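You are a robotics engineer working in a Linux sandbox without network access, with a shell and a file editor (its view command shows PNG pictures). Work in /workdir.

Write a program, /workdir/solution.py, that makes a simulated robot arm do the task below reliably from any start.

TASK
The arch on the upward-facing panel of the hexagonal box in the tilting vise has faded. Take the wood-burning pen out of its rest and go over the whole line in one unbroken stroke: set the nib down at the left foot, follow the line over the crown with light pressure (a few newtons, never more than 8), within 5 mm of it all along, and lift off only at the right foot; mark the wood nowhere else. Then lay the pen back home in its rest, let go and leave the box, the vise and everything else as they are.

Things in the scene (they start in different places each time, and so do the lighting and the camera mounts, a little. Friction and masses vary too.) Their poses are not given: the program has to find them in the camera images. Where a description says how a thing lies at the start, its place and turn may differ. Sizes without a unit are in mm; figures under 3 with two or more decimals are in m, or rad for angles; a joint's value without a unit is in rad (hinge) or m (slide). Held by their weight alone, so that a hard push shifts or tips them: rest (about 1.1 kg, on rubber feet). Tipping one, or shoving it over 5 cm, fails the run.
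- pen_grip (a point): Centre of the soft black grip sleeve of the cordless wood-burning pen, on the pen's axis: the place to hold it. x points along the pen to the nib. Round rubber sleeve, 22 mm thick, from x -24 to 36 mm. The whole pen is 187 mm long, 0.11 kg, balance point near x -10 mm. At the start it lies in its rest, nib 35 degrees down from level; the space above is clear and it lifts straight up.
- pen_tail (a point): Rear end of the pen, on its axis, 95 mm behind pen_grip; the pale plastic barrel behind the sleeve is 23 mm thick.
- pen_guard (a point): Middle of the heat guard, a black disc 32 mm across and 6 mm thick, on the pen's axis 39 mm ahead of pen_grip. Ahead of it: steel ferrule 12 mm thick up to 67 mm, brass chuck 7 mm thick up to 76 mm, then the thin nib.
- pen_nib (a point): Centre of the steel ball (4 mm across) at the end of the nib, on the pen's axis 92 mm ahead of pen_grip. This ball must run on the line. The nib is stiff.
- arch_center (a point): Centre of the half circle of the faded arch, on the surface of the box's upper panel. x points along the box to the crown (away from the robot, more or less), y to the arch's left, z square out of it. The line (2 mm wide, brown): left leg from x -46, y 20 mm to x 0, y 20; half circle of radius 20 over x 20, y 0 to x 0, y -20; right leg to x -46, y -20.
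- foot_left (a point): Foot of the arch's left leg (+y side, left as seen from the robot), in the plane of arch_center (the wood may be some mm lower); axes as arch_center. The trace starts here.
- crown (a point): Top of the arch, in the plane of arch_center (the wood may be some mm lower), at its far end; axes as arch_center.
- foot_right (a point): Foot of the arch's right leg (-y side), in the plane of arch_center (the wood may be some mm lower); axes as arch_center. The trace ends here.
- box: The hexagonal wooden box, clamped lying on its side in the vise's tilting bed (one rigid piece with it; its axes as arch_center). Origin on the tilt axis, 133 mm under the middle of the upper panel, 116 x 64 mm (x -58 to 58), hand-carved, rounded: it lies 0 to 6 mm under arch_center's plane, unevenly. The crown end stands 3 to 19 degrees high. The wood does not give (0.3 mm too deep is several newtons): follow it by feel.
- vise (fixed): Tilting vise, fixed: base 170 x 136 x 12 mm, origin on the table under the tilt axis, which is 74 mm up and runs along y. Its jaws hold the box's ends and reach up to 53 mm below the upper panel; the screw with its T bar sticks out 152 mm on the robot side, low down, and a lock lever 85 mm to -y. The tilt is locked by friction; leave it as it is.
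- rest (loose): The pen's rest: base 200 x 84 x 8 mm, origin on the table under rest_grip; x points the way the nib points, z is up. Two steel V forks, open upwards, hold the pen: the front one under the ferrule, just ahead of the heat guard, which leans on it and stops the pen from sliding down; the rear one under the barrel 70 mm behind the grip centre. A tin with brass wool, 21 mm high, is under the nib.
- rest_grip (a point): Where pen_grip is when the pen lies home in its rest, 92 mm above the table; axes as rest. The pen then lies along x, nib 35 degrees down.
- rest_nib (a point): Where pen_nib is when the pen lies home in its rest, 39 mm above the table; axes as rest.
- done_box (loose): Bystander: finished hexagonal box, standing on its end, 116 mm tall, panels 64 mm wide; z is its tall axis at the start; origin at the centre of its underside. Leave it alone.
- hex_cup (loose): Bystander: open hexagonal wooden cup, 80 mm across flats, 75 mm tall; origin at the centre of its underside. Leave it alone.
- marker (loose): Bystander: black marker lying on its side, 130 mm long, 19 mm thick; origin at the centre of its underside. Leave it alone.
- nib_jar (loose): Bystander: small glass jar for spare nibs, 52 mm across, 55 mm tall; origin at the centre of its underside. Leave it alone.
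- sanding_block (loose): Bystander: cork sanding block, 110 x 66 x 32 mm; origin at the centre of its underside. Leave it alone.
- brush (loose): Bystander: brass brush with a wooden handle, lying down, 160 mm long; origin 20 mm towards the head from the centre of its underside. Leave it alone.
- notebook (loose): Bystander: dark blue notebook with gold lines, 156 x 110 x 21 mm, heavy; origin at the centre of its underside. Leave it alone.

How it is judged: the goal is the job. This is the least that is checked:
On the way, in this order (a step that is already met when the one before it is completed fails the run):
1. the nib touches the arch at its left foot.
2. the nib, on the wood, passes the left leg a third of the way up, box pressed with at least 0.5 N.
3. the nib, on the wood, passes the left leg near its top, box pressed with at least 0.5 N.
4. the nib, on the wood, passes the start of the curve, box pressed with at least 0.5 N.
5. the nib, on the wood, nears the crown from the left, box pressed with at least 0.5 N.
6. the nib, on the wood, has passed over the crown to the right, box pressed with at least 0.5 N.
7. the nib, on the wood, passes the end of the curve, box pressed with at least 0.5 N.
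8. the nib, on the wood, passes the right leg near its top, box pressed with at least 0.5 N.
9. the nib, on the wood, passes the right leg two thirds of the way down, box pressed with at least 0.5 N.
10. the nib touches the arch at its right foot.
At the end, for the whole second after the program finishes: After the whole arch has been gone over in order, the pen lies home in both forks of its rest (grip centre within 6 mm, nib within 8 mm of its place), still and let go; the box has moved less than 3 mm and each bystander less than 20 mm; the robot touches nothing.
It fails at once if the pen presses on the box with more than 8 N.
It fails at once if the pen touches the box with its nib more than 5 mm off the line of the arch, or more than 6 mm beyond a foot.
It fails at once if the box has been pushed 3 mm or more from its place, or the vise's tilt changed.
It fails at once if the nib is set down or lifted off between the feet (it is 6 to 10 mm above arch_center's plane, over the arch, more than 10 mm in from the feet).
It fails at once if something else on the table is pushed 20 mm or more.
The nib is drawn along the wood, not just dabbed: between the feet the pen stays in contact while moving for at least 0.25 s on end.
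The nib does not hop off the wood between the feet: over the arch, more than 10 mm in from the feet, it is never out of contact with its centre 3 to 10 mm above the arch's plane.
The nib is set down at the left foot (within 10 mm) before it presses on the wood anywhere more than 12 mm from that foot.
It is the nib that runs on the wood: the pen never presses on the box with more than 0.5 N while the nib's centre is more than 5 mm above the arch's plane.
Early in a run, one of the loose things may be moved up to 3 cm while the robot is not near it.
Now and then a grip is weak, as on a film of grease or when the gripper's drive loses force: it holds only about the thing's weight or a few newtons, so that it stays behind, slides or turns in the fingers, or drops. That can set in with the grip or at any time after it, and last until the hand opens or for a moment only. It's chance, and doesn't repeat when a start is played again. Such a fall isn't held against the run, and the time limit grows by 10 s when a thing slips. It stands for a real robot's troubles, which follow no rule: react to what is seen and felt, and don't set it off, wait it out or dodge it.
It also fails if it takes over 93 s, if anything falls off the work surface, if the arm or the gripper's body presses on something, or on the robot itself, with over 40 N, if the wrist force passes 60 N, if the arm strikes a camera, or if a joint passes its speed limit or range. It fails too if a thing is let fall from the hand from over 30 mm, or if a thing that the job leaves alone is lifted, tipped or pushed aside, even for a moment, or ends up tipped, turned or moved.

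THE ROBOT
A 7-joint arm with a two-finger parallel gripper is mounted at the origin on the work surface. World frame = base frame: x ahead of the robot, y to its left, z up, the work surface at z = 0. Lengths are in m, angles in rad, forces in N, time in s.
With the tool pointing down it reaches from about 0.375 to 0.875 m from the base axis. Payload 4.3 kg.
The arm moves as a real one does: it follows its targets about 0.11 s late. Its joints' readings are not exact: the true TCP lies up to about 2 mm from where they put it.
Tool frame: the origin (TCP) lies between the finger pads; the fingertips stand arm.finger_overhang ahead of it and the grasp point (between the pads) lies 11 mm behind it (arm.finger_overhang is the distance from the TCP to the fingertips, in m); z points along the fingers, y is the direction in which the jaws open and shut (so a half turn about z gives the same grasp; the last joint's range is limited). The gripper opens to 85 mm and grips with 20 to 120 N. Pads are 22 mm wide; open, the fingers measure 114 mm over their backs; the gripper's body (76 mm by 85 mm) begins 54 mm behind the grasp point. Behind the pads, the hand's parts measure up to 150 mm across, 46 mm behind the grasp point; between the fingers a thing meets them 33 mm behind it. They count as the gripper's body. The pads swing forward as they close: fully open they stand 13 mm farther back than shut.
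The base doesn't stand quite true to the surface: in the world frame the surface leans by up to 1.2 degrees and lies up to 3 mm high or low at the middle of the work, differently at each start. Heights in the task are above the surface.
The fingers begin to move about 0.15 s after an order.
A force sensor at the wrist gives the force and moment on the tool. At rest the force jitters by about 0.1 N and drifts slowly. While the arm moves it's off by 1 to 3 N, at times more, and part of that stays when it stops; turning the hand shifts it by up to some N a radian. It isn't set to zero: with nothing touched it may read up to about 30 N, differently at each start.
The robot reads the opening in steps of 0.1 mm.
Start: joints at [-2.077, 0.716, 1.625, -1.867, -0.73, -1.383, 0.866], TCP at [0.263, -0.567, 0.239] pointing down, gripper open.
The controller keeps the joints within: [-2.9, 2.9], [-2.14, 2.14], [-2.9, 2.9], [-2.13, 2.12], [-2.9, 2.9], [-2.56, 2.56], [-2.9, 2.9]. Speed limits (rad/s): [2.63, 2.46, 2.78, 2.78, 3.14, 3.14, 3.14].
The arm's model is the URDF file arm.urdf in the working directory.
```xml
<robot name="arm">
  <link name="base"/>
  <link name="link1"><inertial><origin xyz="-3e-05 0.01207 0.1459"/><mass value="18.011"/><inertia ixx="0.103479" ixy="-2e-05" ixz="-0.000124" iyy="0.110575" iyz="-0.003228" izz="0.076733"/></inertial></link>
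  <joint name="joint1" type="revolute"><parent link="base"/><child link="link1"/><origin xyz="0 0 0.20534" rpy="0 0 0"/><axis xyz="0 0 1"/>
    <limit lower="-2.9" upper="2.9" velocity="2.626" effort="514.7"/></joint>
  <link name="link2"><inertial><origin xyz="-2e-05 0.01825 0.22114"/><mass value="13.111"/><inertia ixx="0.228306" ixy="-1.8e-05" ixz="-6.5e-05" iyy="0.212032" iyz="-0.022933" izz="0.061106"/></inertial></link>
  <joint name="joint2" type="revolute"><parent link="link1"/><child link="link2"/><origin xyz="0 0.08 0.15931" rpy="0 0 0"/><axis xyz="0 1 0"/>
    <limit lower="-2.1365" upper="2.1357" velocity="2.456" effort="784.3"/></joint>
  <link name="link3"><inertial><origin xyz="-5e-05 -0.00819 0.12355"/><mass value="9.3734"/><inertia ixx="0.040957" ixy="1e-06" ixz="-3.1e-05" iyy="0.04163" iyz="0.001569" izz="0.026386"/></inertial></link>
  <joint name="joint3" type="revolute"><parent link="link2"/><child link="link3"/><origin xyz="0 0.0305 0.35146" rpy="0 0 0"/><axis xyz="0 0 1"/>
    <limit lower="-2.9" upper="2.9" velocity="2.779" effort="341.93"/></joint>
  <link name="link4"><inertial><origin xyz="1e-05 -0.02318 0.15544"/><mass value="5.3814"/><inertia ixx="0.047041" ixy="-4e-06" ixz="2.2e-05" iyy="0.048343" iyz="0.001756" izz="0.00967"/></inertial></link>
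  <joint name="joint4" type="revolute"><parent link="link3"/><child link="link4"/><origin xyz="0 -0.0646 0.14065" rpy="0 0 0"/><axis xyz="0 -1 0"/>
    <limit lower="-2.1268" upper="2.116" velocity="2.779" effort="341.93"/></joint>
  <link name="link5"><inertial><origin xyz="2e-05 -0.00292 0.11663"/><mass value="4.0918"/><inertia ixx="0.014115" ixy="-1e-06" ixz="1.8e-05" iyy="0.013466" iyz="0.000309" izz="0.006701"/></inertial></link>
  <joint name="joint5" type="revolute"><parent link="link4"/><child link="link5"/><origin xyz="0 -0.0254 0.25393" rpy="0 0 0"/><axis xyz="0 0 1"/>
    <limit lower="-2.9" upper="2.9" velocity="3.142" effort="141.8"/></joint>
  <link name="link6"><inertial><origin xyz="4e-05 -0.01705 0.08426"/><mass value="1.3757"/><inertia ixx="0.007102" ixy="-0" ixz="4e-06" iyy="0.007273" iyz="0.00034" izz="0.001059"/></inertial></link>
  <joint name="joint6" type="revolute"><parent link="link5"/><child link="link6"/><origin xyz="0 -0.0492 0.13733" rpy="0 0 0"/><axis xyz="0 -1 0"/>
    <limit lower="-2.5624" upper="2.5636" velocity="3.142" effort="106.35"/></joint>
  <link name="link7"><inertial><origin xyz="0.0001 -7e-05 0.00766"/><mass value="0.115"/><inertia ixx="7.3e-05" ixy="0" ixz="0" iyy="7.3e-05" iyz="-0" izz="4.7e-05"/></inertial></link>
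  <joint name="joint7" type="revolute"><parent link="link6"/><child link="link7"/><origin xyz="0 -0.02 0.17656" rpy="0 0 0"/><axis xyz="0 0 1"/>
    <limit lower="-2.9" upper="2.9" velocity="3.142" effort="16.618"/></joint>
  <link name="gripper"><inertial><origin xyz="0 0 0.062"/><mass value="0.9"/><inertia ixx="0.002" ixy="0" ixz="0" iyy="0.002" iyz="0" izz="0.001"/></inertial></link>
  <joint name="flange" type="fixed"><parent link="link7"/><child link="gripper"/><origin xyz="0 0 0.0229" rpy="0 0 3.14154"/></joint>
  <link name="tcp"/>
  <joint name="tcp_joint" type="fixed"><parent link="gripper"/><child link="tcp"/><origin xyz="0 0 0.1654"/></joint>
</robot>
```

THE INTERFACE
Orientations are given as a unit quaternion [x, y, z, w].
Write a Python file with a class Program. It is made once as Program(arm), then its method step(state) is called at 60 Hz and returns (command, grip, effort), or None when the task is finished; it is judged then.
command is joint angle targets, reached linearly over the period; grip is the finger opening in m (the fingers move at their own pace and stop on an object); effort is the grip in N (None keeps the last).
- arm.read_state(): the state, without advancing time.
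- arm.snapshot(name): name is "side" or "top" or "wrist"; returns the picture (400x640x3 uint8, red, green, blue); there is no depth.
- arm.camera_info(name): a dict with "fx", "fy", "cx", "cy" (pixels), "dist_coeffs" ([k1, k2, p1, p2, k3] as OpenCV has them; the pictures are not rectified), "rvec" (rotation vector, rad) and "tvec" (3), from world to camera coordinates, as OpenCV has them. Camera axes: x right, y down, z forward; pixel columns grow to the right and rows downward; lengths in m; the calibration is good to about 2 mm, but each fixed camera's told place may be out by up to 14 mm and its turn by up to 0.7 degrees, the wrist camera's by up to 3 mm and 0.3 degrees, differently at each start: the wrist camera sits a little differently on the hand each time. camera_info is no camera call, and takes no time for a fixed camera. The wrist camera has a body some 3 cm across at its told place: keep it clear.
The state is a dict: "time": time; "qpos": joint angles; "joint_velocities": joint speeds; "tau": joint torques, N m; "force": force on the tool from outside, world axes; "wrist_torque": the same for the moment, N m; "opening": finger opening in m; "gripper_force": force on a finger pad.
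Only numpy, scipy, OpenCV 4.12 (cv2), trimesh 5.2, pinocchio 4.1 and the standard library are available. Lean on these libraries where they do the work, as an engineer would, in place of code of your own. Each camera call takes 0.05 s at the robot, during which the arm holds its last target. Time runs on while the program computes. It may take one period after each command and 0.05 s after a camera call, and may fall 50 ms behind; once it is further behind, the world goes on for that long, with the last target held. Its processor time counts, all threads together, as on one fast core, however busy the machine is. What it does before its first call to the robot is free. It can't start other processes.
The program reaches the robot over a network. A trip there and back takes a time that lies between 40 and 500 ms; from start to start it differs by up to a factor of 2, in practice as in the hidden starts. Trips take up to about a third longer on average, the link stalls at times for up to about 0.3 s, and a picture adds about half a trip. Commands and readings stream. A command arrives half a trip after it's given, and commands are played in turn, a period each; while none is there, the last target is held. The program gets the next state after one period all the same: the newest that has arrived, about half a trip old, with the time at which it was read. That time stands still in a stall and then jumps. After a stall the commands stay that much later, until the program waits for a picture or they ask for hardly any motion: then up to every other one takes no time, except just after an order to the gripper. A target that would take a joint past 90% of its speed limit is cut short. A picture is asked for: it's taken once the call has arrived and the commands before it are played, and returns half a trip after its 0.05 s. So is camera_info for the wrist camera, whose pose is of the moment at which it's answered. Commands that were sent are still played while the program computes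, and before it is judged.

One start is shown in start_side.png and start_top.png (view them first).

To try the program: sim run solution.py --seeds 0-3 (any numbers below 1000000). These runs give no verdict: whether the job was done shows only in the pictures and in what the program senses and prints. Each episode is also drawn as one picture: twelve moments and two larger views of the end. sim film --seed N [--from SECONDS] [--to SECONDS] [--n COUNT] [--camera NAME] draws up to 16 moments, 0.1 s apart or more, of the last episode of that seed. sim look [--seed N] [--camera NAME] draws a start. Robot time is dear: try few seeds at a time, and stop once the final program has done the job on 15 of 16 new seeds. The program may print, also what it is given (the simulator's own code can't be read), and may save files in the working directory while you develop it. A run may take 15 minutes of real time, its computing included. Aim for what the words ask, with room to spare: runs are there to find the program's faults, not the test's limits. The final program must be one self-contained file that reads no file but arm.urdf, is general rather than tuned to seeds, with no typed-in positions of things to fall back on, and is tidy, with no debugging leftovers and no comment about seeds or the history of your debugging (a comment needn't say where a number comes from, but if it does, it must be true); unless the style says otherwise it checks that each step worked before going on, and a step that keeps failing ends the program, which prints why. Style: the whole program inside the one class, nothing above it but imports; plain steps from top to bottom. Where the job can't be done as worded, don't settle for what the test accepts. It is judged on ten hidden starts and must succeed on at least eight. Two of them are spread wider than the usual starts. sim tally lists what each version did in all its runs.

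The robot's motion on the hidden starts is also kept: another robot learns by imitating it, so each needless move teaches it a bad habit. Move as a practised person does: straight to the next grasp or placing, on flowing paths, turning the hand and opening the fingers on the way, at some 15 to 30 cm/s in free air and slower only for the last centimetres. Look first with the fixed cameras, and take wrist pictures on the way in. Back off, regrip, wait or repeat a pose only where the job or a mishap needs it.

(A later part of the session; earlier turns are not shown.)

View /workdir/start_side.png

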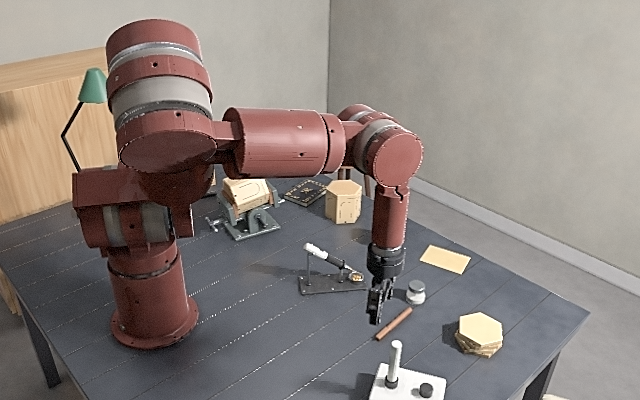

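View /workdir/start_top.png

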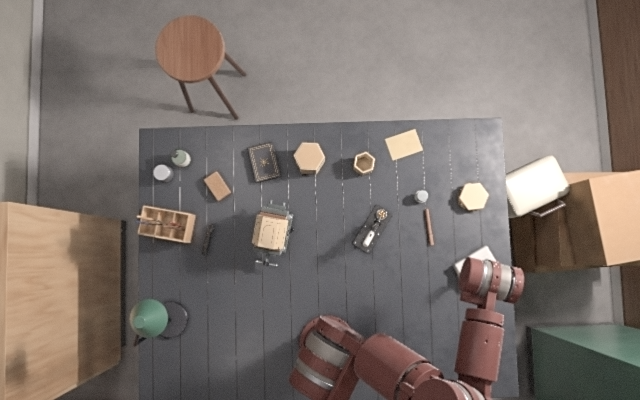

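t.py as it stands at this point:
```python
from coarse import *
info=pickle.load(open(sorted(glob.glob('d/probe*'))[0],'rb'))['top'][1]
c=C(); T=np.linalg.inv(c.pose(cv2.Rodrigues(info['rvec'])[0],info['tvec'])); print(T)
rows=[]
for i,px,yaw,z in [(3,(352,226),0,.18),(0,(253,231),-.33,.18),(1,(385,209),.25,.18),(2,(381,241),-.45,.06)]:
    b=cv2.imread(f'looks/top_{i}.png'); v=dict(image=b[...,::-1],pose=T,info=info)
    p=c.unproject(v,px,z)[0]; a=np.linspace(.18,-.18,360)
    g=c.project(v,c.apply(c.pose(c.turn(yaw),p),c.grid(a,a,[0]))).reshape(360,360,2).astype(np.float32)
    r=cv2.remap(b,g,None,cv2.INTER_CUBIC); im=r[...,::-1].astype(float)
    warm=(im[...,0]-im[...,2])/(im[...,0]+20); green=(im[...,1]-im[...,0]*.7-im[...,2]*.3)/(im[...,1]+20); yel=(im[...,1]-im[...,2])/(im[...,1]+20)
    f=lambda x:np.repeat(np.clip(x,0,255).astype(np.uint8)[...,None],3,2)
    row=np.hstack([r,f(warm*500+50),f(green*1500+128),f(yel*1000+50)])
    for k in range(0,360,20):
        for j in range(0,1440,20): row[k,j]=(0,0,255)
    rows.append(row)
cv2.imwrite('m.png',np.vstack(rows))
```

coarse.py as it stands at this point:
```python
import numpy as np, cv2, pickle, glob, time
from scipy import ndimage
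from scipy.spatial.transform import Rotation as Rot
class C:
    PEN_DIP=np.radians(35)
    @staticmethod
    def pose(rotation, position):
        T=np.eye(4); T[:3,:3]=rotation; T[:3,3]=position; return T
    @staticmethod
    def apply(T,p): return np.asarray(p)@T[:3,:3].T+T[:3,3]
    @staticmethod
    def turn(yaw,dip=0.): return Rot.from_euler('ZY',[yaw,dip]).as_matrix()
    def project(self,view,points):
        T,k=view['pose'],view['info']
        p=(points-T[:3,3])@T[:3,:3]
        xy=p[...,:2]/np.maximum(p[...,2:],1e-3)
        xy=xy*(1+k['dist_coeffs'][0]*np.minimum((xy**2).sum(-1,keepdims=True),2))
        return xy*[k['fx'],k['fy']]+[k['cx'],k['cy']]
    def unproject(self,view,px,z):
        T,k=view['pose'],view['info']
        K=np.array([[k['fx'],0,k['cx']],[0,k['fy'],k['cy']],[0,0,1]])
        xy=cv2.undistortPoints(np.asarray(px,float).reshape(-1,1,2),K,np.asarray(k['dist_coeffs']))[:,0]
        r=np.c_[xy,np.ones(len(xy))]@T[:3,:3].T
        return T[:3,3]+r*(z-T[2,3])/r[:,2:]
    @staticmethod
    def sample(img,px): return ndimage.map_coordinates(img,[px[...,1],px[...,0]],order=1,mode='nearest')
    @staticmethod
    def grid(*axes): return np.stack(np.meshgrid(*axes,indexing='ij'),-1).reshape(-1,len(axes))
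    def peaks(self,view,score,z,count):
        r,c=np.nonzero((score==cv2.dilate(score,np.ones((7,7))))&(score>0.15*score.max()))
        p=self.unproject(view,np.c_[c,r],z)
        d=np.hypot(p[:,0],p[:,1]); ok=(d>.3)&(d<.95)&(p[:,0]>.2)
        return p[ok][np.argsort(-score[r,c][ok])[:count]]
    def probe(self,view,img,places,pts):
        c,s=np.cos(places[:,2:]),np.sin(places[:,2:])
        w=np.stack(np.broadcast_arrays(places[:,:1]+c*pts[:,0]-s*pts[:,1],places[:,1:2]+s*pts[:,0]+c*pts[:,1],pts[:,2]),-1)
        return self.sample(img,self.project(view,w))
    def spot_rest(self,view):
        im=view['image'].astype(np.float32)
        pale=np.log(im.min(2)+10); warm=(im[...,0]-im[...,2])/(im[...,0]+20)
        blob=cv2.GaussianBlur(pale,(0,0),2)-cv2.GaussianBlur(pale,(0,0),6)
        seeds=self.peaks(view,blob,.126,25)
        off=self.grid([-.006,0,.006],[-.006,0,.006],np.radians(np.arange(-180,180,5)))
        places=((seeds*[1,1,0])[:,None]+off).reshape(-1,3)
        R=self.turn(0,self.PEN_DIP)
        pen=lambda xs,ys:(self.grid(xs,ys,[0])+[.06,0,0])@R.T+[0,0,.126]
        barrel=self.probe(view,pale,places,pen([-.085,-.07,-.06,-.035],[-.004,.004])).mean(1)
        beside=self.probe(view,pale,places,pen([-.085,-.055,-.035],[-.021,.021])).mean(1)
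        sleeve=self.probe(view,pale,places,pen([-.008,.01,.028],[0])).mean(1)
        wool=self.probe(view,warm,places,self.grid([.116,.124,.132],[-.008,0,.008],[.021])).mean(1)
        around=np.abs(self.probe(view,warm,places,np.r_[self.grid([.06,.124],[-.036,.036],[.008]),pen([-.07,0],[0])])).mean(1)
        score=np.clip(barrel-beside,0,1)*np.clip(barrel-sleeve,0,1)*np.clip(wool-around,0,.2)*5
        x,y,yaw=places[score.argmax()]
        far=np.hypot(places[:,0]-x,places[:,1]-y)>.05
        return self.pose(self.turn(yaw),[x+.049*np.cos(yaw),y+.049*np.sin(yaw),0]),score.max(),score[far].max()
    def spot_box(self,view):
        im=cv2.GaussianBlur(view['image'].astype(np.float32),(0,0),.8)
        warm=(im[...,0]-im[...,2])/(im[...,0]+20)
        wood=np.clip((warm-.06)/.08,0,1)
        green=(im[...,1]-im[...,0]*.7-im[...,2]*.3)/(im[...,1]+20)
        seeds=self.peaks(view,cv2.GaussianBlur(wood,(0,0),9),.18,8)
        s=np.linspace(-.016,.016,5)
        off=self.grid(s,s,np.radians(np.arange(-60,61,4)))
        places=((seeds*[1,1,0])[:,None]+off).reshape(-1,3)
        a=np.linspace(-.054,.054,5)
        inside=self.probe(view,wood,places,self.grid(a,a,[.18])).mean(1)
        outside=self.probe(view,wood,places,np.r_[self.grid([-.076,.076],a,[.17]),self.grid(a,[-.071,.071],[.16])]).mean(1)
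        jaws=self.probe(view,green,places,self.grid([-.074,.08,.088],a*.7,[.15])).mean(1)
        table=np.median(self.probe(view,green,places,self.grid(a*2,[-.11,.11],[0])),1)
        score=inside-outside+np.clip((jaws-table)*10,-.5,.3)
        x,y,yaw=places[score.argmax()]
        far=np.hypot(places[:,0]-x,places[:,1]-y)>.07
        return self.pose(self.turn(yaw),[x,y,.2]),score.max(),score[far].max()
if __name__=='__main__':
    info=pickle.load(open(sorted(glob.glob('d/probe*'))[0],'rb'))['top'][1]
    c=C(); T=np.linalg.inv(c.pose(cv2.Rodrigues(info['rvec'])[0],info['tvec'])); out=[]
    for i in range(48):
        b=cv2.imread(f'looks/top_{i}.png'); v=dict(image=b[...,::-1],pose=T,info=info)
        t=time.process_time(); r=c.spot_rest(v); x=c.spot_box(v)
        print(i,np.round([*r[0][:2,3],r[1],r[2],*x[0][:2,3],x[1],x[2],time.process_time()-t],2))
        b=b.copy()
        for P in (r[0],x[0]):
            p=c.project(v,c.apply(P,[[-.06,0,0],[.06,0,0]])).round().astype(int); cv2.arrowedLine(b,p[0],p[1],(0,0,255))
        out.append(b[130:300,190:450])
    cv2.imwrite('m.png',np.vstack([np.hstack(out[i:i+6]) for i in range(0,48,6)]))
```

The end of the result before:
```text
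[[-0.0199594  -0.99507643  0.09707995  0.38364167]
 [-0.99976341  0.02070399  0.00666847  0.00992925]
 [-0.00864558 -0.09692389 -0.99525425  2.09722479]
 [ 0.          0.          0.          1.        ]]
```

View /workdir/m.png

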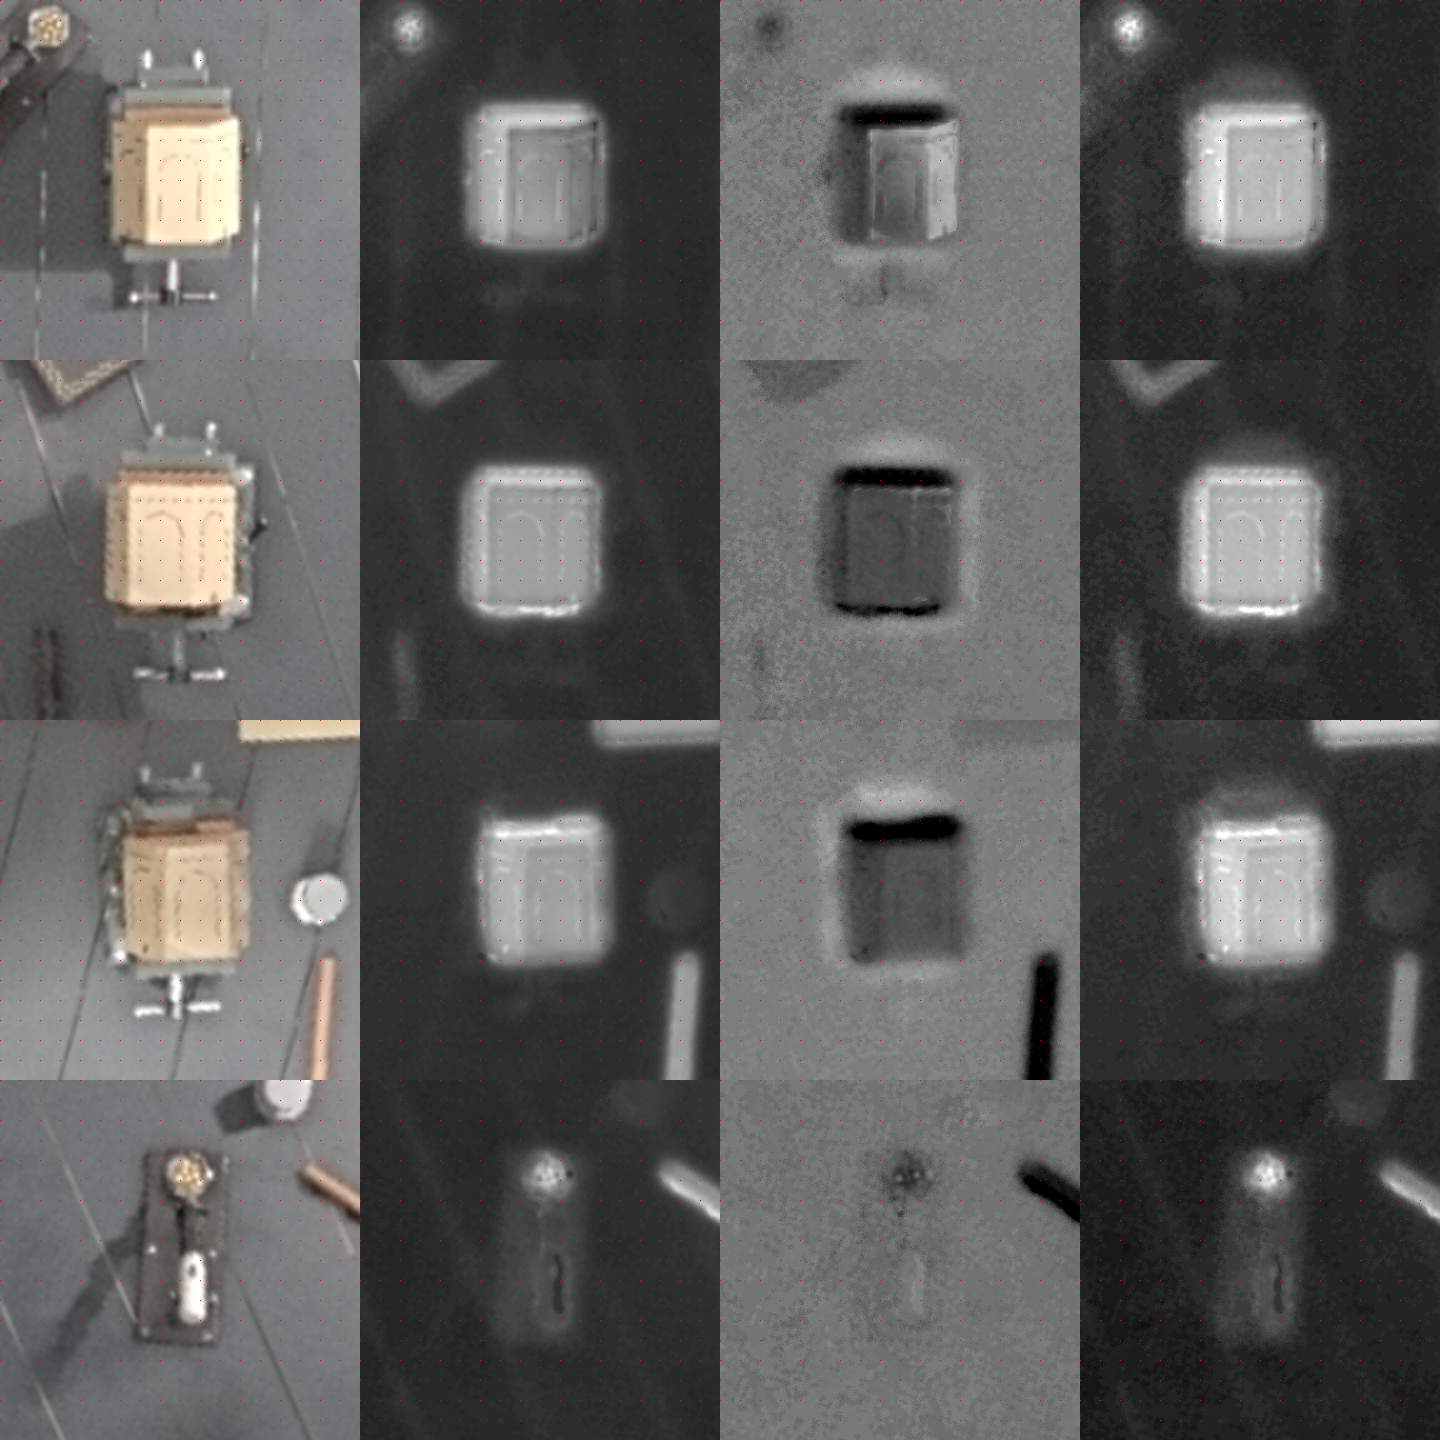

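```bash
cd /workdir; python - <<'E'
s=open('coarse.py').read()
s=s.replace("pale=np.log(im.min(2)+10); warm=(im[...,0]-im[...,2])/(im[...,0]+20)","pale=np.log(im.min(2)+10); warm=cv2.GaussianBlur((im[...,0]-im[...,2])/(im[...,0]+20),(0,0),1)")
s=s.replace("around=np.abs(self.probe(view,warm,places,np.r_[self.grid([.06,.124],[-.036,.036],[.008]),pen([-.07,0],[0])])).mean(1)","around=np.sort(self.probe(view,warm,places,np.r_[self.grid([.06,.1,.124,.15],[-.036,.036],[.008]),pen([-.07,0],[0]),[[.165,0,.008]]]),1)[:,-2]")
s=s.replace("self.grid([-.076,.076],a,[.17]),self.grid(a,[-.071,.071],[.16])","self.grid([-.083,.083],a,[.17]),self.grid(a,[-.078,.078],[.16])")
s=s.replace("a=np.linspace(-.054,.054,5)","a=np.linspace(-.06,.06,5)")
s=s.replace("wood=np.clip((warm-.06)/.08,0,1)","wood=np.clip((warm-.04)/.14,0,1)")
s=s.replace("self.grid([-.074,.08,.088],a*.7,[.15])","self.grid([.085,.093],a*.6,[.17])")
s=s.replace("table=np.median(self.probe(view,green,places,self.grid(a*2,[-.11,.11],[0])),1)","lid=self.probe(view,green,places,self.grid([.058,.066],a*.6,[.19])).mean(1); panel=self.probe(view,green,places,self.grid(a*.6,a*.6,[.19])).mean(1)")
s=s.replace("np.clip((jaws-table)*10,-.5,.3)","5*(np.minimum(jaws,panel+.05)-lid)+5*np.clip(panel-lid,-.05,.05)")
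open('coarse.py','w').write(s)
E
python coarse.py
```

View /workdir/m.png

```text
0 [ 0.46 -0.05  0.38  0.15  0.48  0.29  1.53  0.72  0.3 ]
1 [ 0.43  0.31  0.3   0.1   0.57 -0.23  1.65  1.35  0.29]
2 [ 0.44 -0.24  0.74  0.23  0.5   0.3   1.61  0.81  0.3 ]
3 [ 0.6   0.08  0.58  0.24  0.5  -0.1   1.55  0.73  0.25]
4 [ 0.54 -0.1   0.42  0.22  0.52  0.17  1.64  0.8   0.27]
5 [ 0.44  0.34  0.75  0.15  0.56 -0.19  1.52  1.16  0.28]
6 [ 0.51 -0.07  0.4   0.15  0.62  0.12  1.48  0.69  0.25]
7 [ 0.55  0.31  0.46  0.16  0.52 -0.25  1.45  0.77  0.28]
8 [ 0.49 -0.19  0.74  0.3   0.52  0.37  1.46  0.73  0.29]
9 [ 0.58  0.14  0.58  0.24  0.59 -0.09  1.55  0.81  0.27]
10 [ 0.62 -0.07  0.44  0.16  0.66  0.27  1.55  0.7   0.27]
11 [ 0.52 -0.19  0.58  0.23  0.57  0.19  1.5   0.77  0.27]
12 [ 0.57  0.26  0.67  0.54  0.61 -0.22  1.29  1.27  0.27]
13 [ 0.53  0.18  0.59  0.07  0.52 -0.2   1.39  1.07  0.27]
14 [ 0.57  0.18  0.49  0.16  0.61 -0.09  1.58  1.2   0.27]
15 [ 0.57 -0.22  0.42  0.13  0.46  0.23  1.43  0.93  0.26]
16 [ 0.49  0.08  0.55  0.41  0.58 -0.19  1.61  1.15  0.26]
17 [ 0.53 -0.17  0.31  0.1   0.55  0.25  1.49  0.67  0.26]
18 [ 0.61  0.17  0.56  0.1   0.53 -0.22  1.57  0.73  0.27]
19 [ 0.43  0.31  0.55  0.18  0.49 -0.12  1.54  0.69  0.27]
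20 [ 0.48  0.24  0.54  0.13  0.49 -0.21  1.38  0.72  0.27]
21 [ 0.56 -0.15  0.36  0.23  0.5   0.33  1.5   0.69  0.27]
22 [ 0.52  0.11  0.67  0.21  0.52 -0.05  1.46  0.73  0.27]
23 [ 0.53 -0.23  0.5   0.3   0.52  0.19  1.54  0.71  0.29]
24 [ 0.48  0.15  0.79  0.25  0.43 -0.11  1.42  0.73  0.29]
25 [ 0.38 -0.53  0.24  0.2   0.59  0.1   1.49  0.98  0.29]
26 [ 0.51 -0.18  0.31  0.17  0.54  0.26  1.48  0.69  0.28]
27 [ 0.5   0.1   0.8   0.3   0.47 -0.13  1.64  0.73  0.29]
28 [ 0.23 -0.55  0.18  0.18  0.52  0.17  1.57  0.71  0.29]
29 [ 0.43 -0.29  0.43  0.29  0.47  0.18  1.64  0.76  0.28]
30 [ 0.5  -0.03  0.3   0.13  0.25 -0.58  1.28  1.28  0.25]
31 [ 0.63  0.12  0.84  0.21  0.47 -0.14  1.46  0.87  0.26]
32 [ 0.62  0.18  0.38  0.23  0.55 -0.02  1.63  0.74  0.26]
33 [ 0.49  0.24  0.33  0.27  0.47 -0.21  1.52  0.72  0.26]
34 [ 0.54 -0.04  0.48  0.16  0.52  0.15  1.35  0.77  0.27]
35 [ 0.59  0.13  0.22  0.13  0.4  -0.19  1.33  0.72  0.26]
36 [ 0.54 -0.09  0.33  0.2   0.47  0.22  1.66  0.81  0.27]
37 [ 0.55  0.27  0.73  0.12  0.39 -0.24  1.38  0.72  0.28]
38 [ 0.5  -0.3   0.24  0.22  0.56  0.12  1.62  1.07  0.26]
39 [ 0.44  0.34  0.59  0.1   0.49 -0.08  1.56  0.73  0.26]
40 [ 0.49  0.19  0.58  0.13  0.64 -0.04  1.07  0.68  0.26]
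41 [ 0.54 -0.19  0.21  0.08  0.63  0.12  1.01  0.78  0.26]
42 [ 0.42 -0.22  0.18  0.07  0.6   0.26  1.52  0.74  0.25]
43 [ 0.57 -0.2   0.43  0.13  0.54  0.27  1.47  0.76  0.26]
44 [ 0.54 -0.05  0.29  0.29  0.58  0.12  1.62  0.72  0.26]
45 [ 0.51 -0.06  0.55  0.16  0.49  0.26  1.57  0.74  0.26]
46 [ 0.58 -0.19  0.5   0.08  0.6   0.09  1.22  0.72  0.26]
47 [ 0.57 -0.42  0.27  0.21  0.54  0.28  1.69  0.72  0.26]
```

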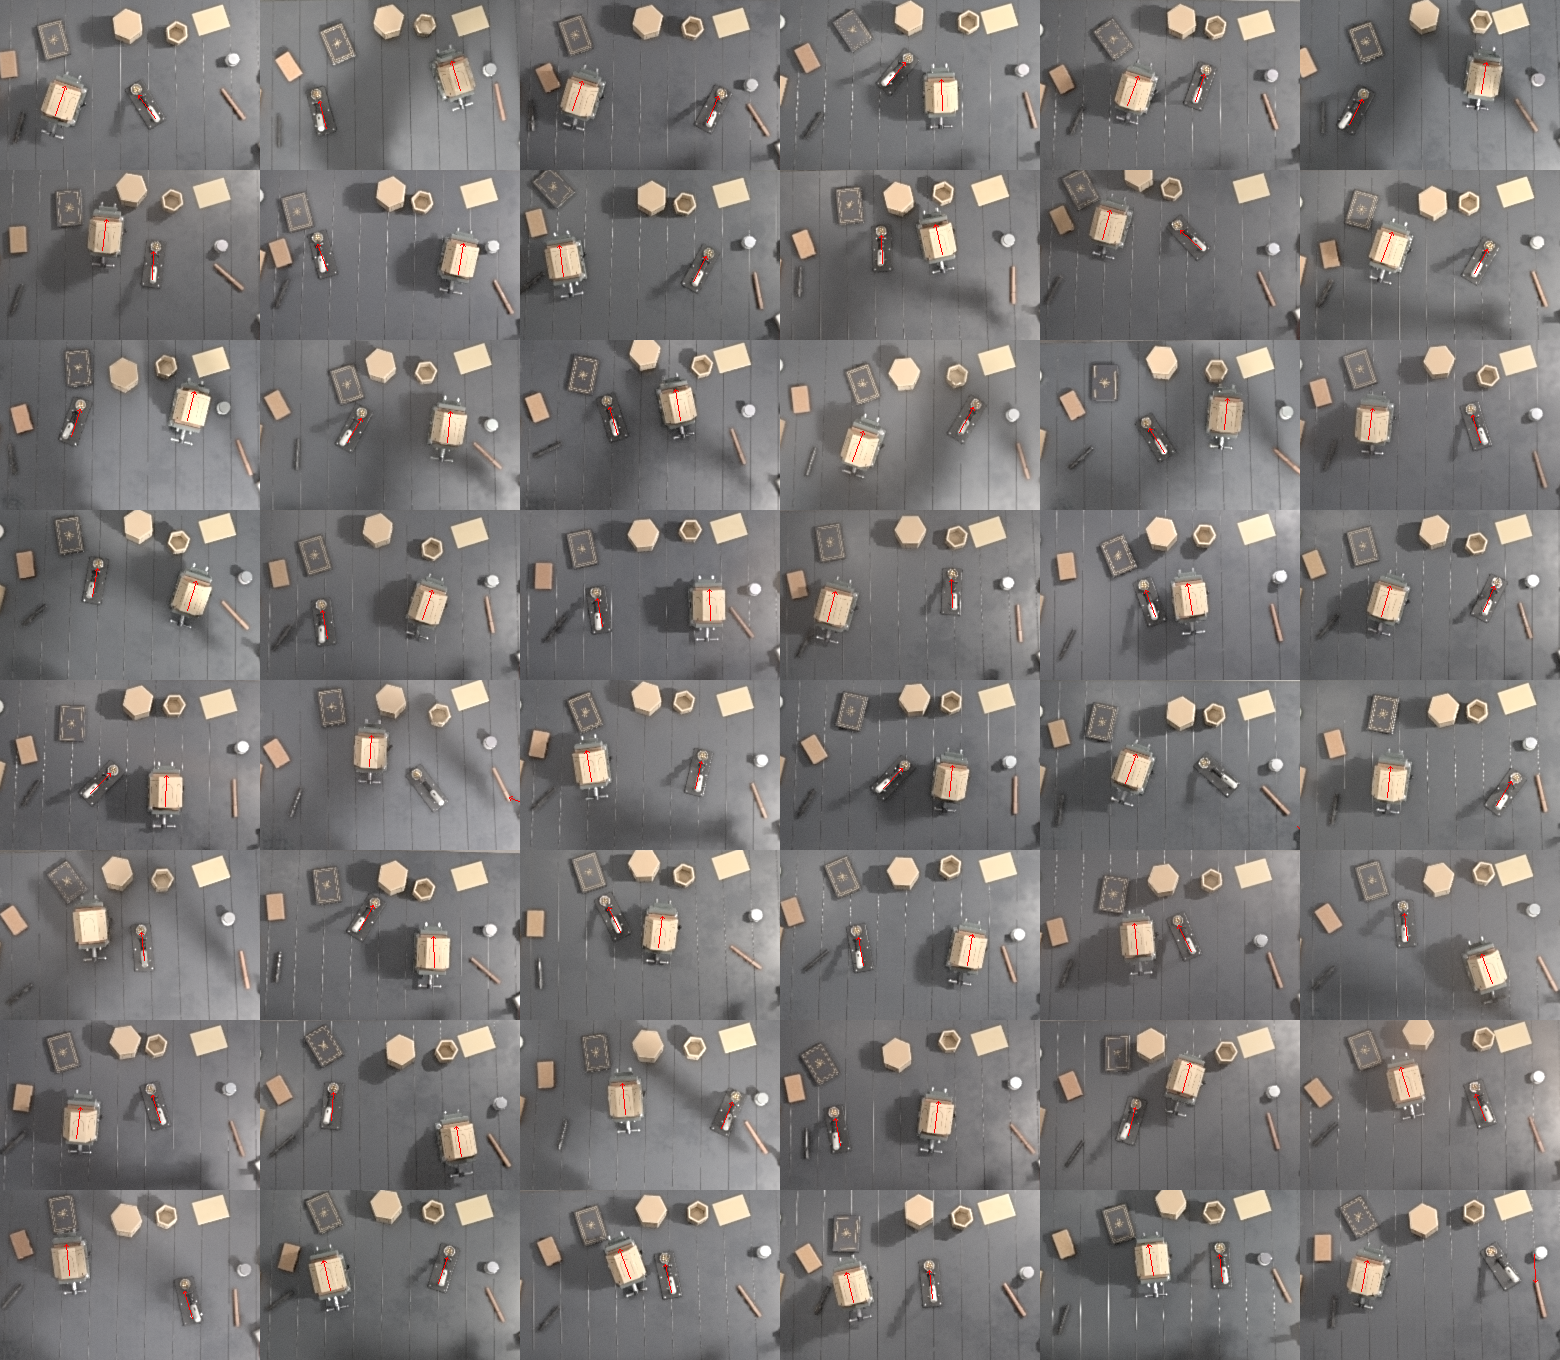

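```bash
cd /workdir; sed '/^if __name__/,$d' coarse.py | sed 's/, glob//' > ex1.py; cat >> ex1.py <<'E'
import pinocchio as pin
class Program(C):
    def __init__(s,arm):
        s.model=pin.buildModelFromUrdf('arm.urdf'); s.data=s.model.createData(); s.fid=s.model.getFrameId('tcp')
        s.arm=arm; s.g=s.run(); s.q=None; s.log=[]; s.views=[]; s.grip=.085; s.tag=''
    def fk(s,q):
        pin.framesForwardKinematics(s.model,s.data,np.asarray(q)); return s.data.oMf[s.fid].homogeneous.copy()
    def aim(s,T):
        for _ in range(3):
            A=s.fk(s.q); J=pin.computeFrameJacobian(s.model,s.data,s.q,s.fid,pin.LOCAL_WORLD_ALIGNED)
            e=np.r_[T[:3,3]-A[:3,3],pin.log3(T[:3,:3]@A[:3,:3].T)]
            s.q=s.q+J.T@np.linalg.solve(J@J.T+1e-6*np.eye(6),e)
        s.T=T
    def step(s,st):
        s.st=st
        if s.q is None: s.q=np.array(st['qpos']); s.T=s.fk(s.q)
        try: next(s.g)
        except StopIteration:
            pickle.dump(dict(log=s.log,views=s.views),open('d/ex1_%d.pkl'%(abs(s.views[0]['info']['tvec'][0])*1e6),'wb')); return None
        s.log.append(dict(st,cmd=s.q.copy(),T=s.T,A=s.fk(st['qpos']),tag=s.tag))
        return s.q,s.grip,60
    def move(s,G,dur):
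        A=s.T.copy(); w=pin.log3(A[:3,:3].T@G[:3,:3]); n=int(dur*60)
        for i in range(1,n+1):
            u=i/n; u=u**3*(10-15*u+6*u*u)
            s.aim(s.pose(A[:3,:3]@pin.exp3(w*u),A[:3,3]*(1-u)+G[:3,3]*u)); yield
    def wait(s,t):
        for _ in range(int(t*60)): yield
    def look(s,n):
        im=s.arm.snapshot(n); st=s.arm.read_state(); i=s.arm.camera_info(n)
        v=dict(image=im,info=i,pose=np.linalg.inv(s.pose(cv2.Rodrigues(i['rvec'])[0],i['tvec'])),tool=s.fk(st['qpos']),cmd=s.T,name=n)
        s.views.append(v); return v
    def run(s):
        top=s.look('top'); s.look('wrist'); rest=s.spot_rest(top)[0]; box=s.spot_box(top)[0]
        top['rest']=rest; top['box']=box
        D=np.diag([1.,-1,-1])
        yield from s.move(rest@s.pose(D,[0,0,.30]),3.5); s.look('wrist')
        yield from s.move(rest@s.pose(D,[-.01,0,.20]),1); s.look('wrist')
        yield from s.move(rest@s.pose(D,[0,0,.135]),1); s.look('wrist')
        yield from s.move(rest@s.pose(D,[0,0,.30]),1)
        yield from s.move(box@s.pose(D,[-.09,0,.12]),2); s.look('wrist')
        yield from s.move(box@s.pose(D,[-.115,.02,.06]),1); s.look('wrist')
        s.tag='still'; yield from s.wait(1); s.tag='slow'
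        for d in ([0,0,-.002],[.005,0,0],[0,-.005,0],[-.01,0,0]):
            for i in range(90):
                s.aim(s.pose(s.T[:3,:3],s.T[:3,3]+np.array(d)/60)); yield
        s.tag='still'; yield from s.wait(1)
E
sim run ex1.py --seeds 0-2; ls d
```

```text
seed 0: ran (20.67 s, 0.17 s of it while the program computed)
  peaks (forces smoothed over 0.04 s; joint_speed as a share of its limit): {'wrist_N': 4.65, 'joint_speed': 0.38}
seed 1: ran (20.22 s, 0.17 s of it while the program computed)
  peaks (forces smoothed over 0.04 s; joint_speed as a share of its limit): {'wrist_N': 5.43, 'joint_speed': 0.58}
seed 2: ran (20.63 s, 0.16 s of it while the program computed)
  peaks (forces smoothed over 0.04 s; joint_speed as a share of its limit): {'wrist_N': 5.77, 'joint_speed': 0.33}
seed 0 drawn, picture: /workdir/pics/film_5_0.png
seed 1 drawn, picture: /workdir/pics/film_5_1.png
seed 2 drawn, picture: /workdir/pics/film_5_2.png
3 run
ex1_13808.pkl
ex1_35715.pkl
ex1_695.pkl
probe_1799188583293.pkl
probe_1799188583392.pkl
```

```bash
cd /workdir; cat > plot.py <<'E'
import numpy as np, cv2
def plot(t,panels,fn='p.png',W=1500,H=220):
    out=[]; cols=[(0,0,220),(0,150,0),(220,0,0),(0,0,0),(200,0,200),(0,160,200),(150,150,0)]
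    t=np.asarray(t)
    for name,Y in panels:
        Y=np.asarray(Y,float).reshape(len(t),-1); im=np.full((H,W,3),255,np.uint8)
        lo,hi=np.nanmin(Y),np.nanmax(Y); hi+=1e-9
        X=lambda x:(60+(x-t[0])/(t[-1]-t[0])*(W-70)); Z=lambda y:H-20-(y-lo)/(hi-lo)*(H-35)
        for y in np.linspace(lo,hi,5):
            cv2.line(im,(60,int(Z(y))),(W,int(Z(y))),(225,)*3); cv2.putText(im,'%.3g'%y,(2,int(Z(y))+4),0,.4,(0,0,0))
        for x in np.linspace(t[0],t[-1],11):
            cv2.line(im,(int(X(x)),0),(int(X(x)),H-20),(225,)*3); cv2.putText(im,'%.1f'%x,(int(X(x))-20,H-5),0,.4,(0,0,0))
        for k in range(Y.shape[1]): cv2.polylines(im,[np.c_[X(t),Z(np.nan_to_num(Y[:,k]))].astype(np.int32)],False,cols[k%7],1,cv2.LINE_AA)
        cv2.putText(im,name,(70,14),0,.5,(0,0,0)); out.append(im)
    cv2.imwrite(fn,np.vstack(out))
E
cat > t.py <<'E'
import pickle,glob,cv2,numpy as np
from plot import plot
np.set_printoptions(precision=4,suppress=True)
cols=[]
for f in ['d/ex1_695.pkl','d/ex1_35715.pkl','d/ex1_13808.pkl']:
    d=pickle.load(open(f,'rb')); cols.append(np.vstack([v['image'][...,::-1] for v in d['views'][2:]]))
    for v in d['views'][1:]: print((np.linalg.inv(v['tool'])@v['pose'])[:3,3]*1e3,(v['tool']-v['cmd'])[:3,3]*1e3)
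    L=d['log']; g=lambda k:np.array([l[k] for l in L]); print(g('qpos').min(0),g('qpos').max(0), np.sort(np.diff(g('time')))[-12:])
cv2.imwrite('m.png',np.hstack(cols))
plot(g('time'),[('F',g('force')-g('force')[0]),('M',g('wrist_torque')-g('wrist_torque')[0]),('pos',g('A')[:,:3,3]),('err mm',np.clip((g('A')-g('T'))[:,:3,3]*1e3,-2,2)),('dt',np.r_[0,np.diff(g('time'))])])
E
python t.py
```

View /workdir/m.png

View /workdir/p.png

```text
[  68.7945  -22.2996 -135.4051] [-0.0085 -0.0145  0.0473]
[  68.7518  -22.2376 -135.2548] [16.1502  5.664  15.4693]
[  69.323   -22.0016 -135.5363] [98.7987 18.9177 80.058 ]
[  68.9725  -22.0681 -135.0977] [135.0728   5.1415  90.3732]
[  68.6728  -22.4592 -135.168 ] [ 0.3341 -0.3794  0.5149]
[  68.8668  -22.2951 -135.3129] [ 0.154  -0.3238 -0.2159]
[-2.1106 -0.2277  1.6243 -2.1285 -0.8088 -1.3917  0.265 ] [-1.3135  0.7555  2.4886 -1.8671  0.1721 -0.9194  1.4401] [0.025  0.025  0.025  0.025  0.075  0.0917 0.2583 0.2583 0.2583 0.2667
 0.3084 0.55  ]
[  68.7958  -22.2944 -135.2877] [-0.0013 -0.0003 -0.0003]
[  68.7725  -22.2862 -135.2693] [-0.8316 -0.3969 -0.145 ]
[  69.0098  -22.0124 -135.3488] [-0.4063  0.2987 -0.5564]
[  68.8213  -22.3287 -135.2984] [ 6.3912 -5.5106  1.4238]
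[  69.8573  -22.9129 -135.7532] [-4.5949 -3.6819 -0.2602]
[  68.8576  -22.2569 -135.2599] [-0.1574  0.4703 -0.0588]
[-2.5912 -0.479   1.6243 -2.1287 -0.7299 -1.3833 -0.6571] [-1.7247  0.7162  2.8987 -1.8253  0.2636 -0.6521  1.1662] [0.0167 0.0167 0.0167 0.0167 0.0167 0.0167 0.1917 0.2    0.2    0.2
 0.2    0.475 ]
[  68.7957  -22.2971 -135.4034] [-0.0139 -0.0165  0.0514]
[  68.8006  -22.2922 -135.2921] [-0.2243 -0.2634 -0.0775]
[  68.8544  -22.308  -135.3096] [20.8777 -6.1327 14.1017]
[  68.8299  -22.2877 -135.3008] [ 37.0178 -17.085   22.1634]
[  68.841   -22.3035 -135.6634] [-1.1901 -1.1643 -1.2354]
[  68.8073  -22.336  -135.2914] [ 0.1297 -0.2562 -0.1248]
[-2.0774 -0.2914  1.6243 -2.1285 -0.8619 -1.3913  0.8084] [-1.3897  0.7762  2.489  -1.8671  0.2172 -0.9297  1.33  ] [0.025  0.025  0.025  0.025  0.025  0.1833 0.2583 0.2583 0.2584 0.2666
 0.2667 0.5417]
```

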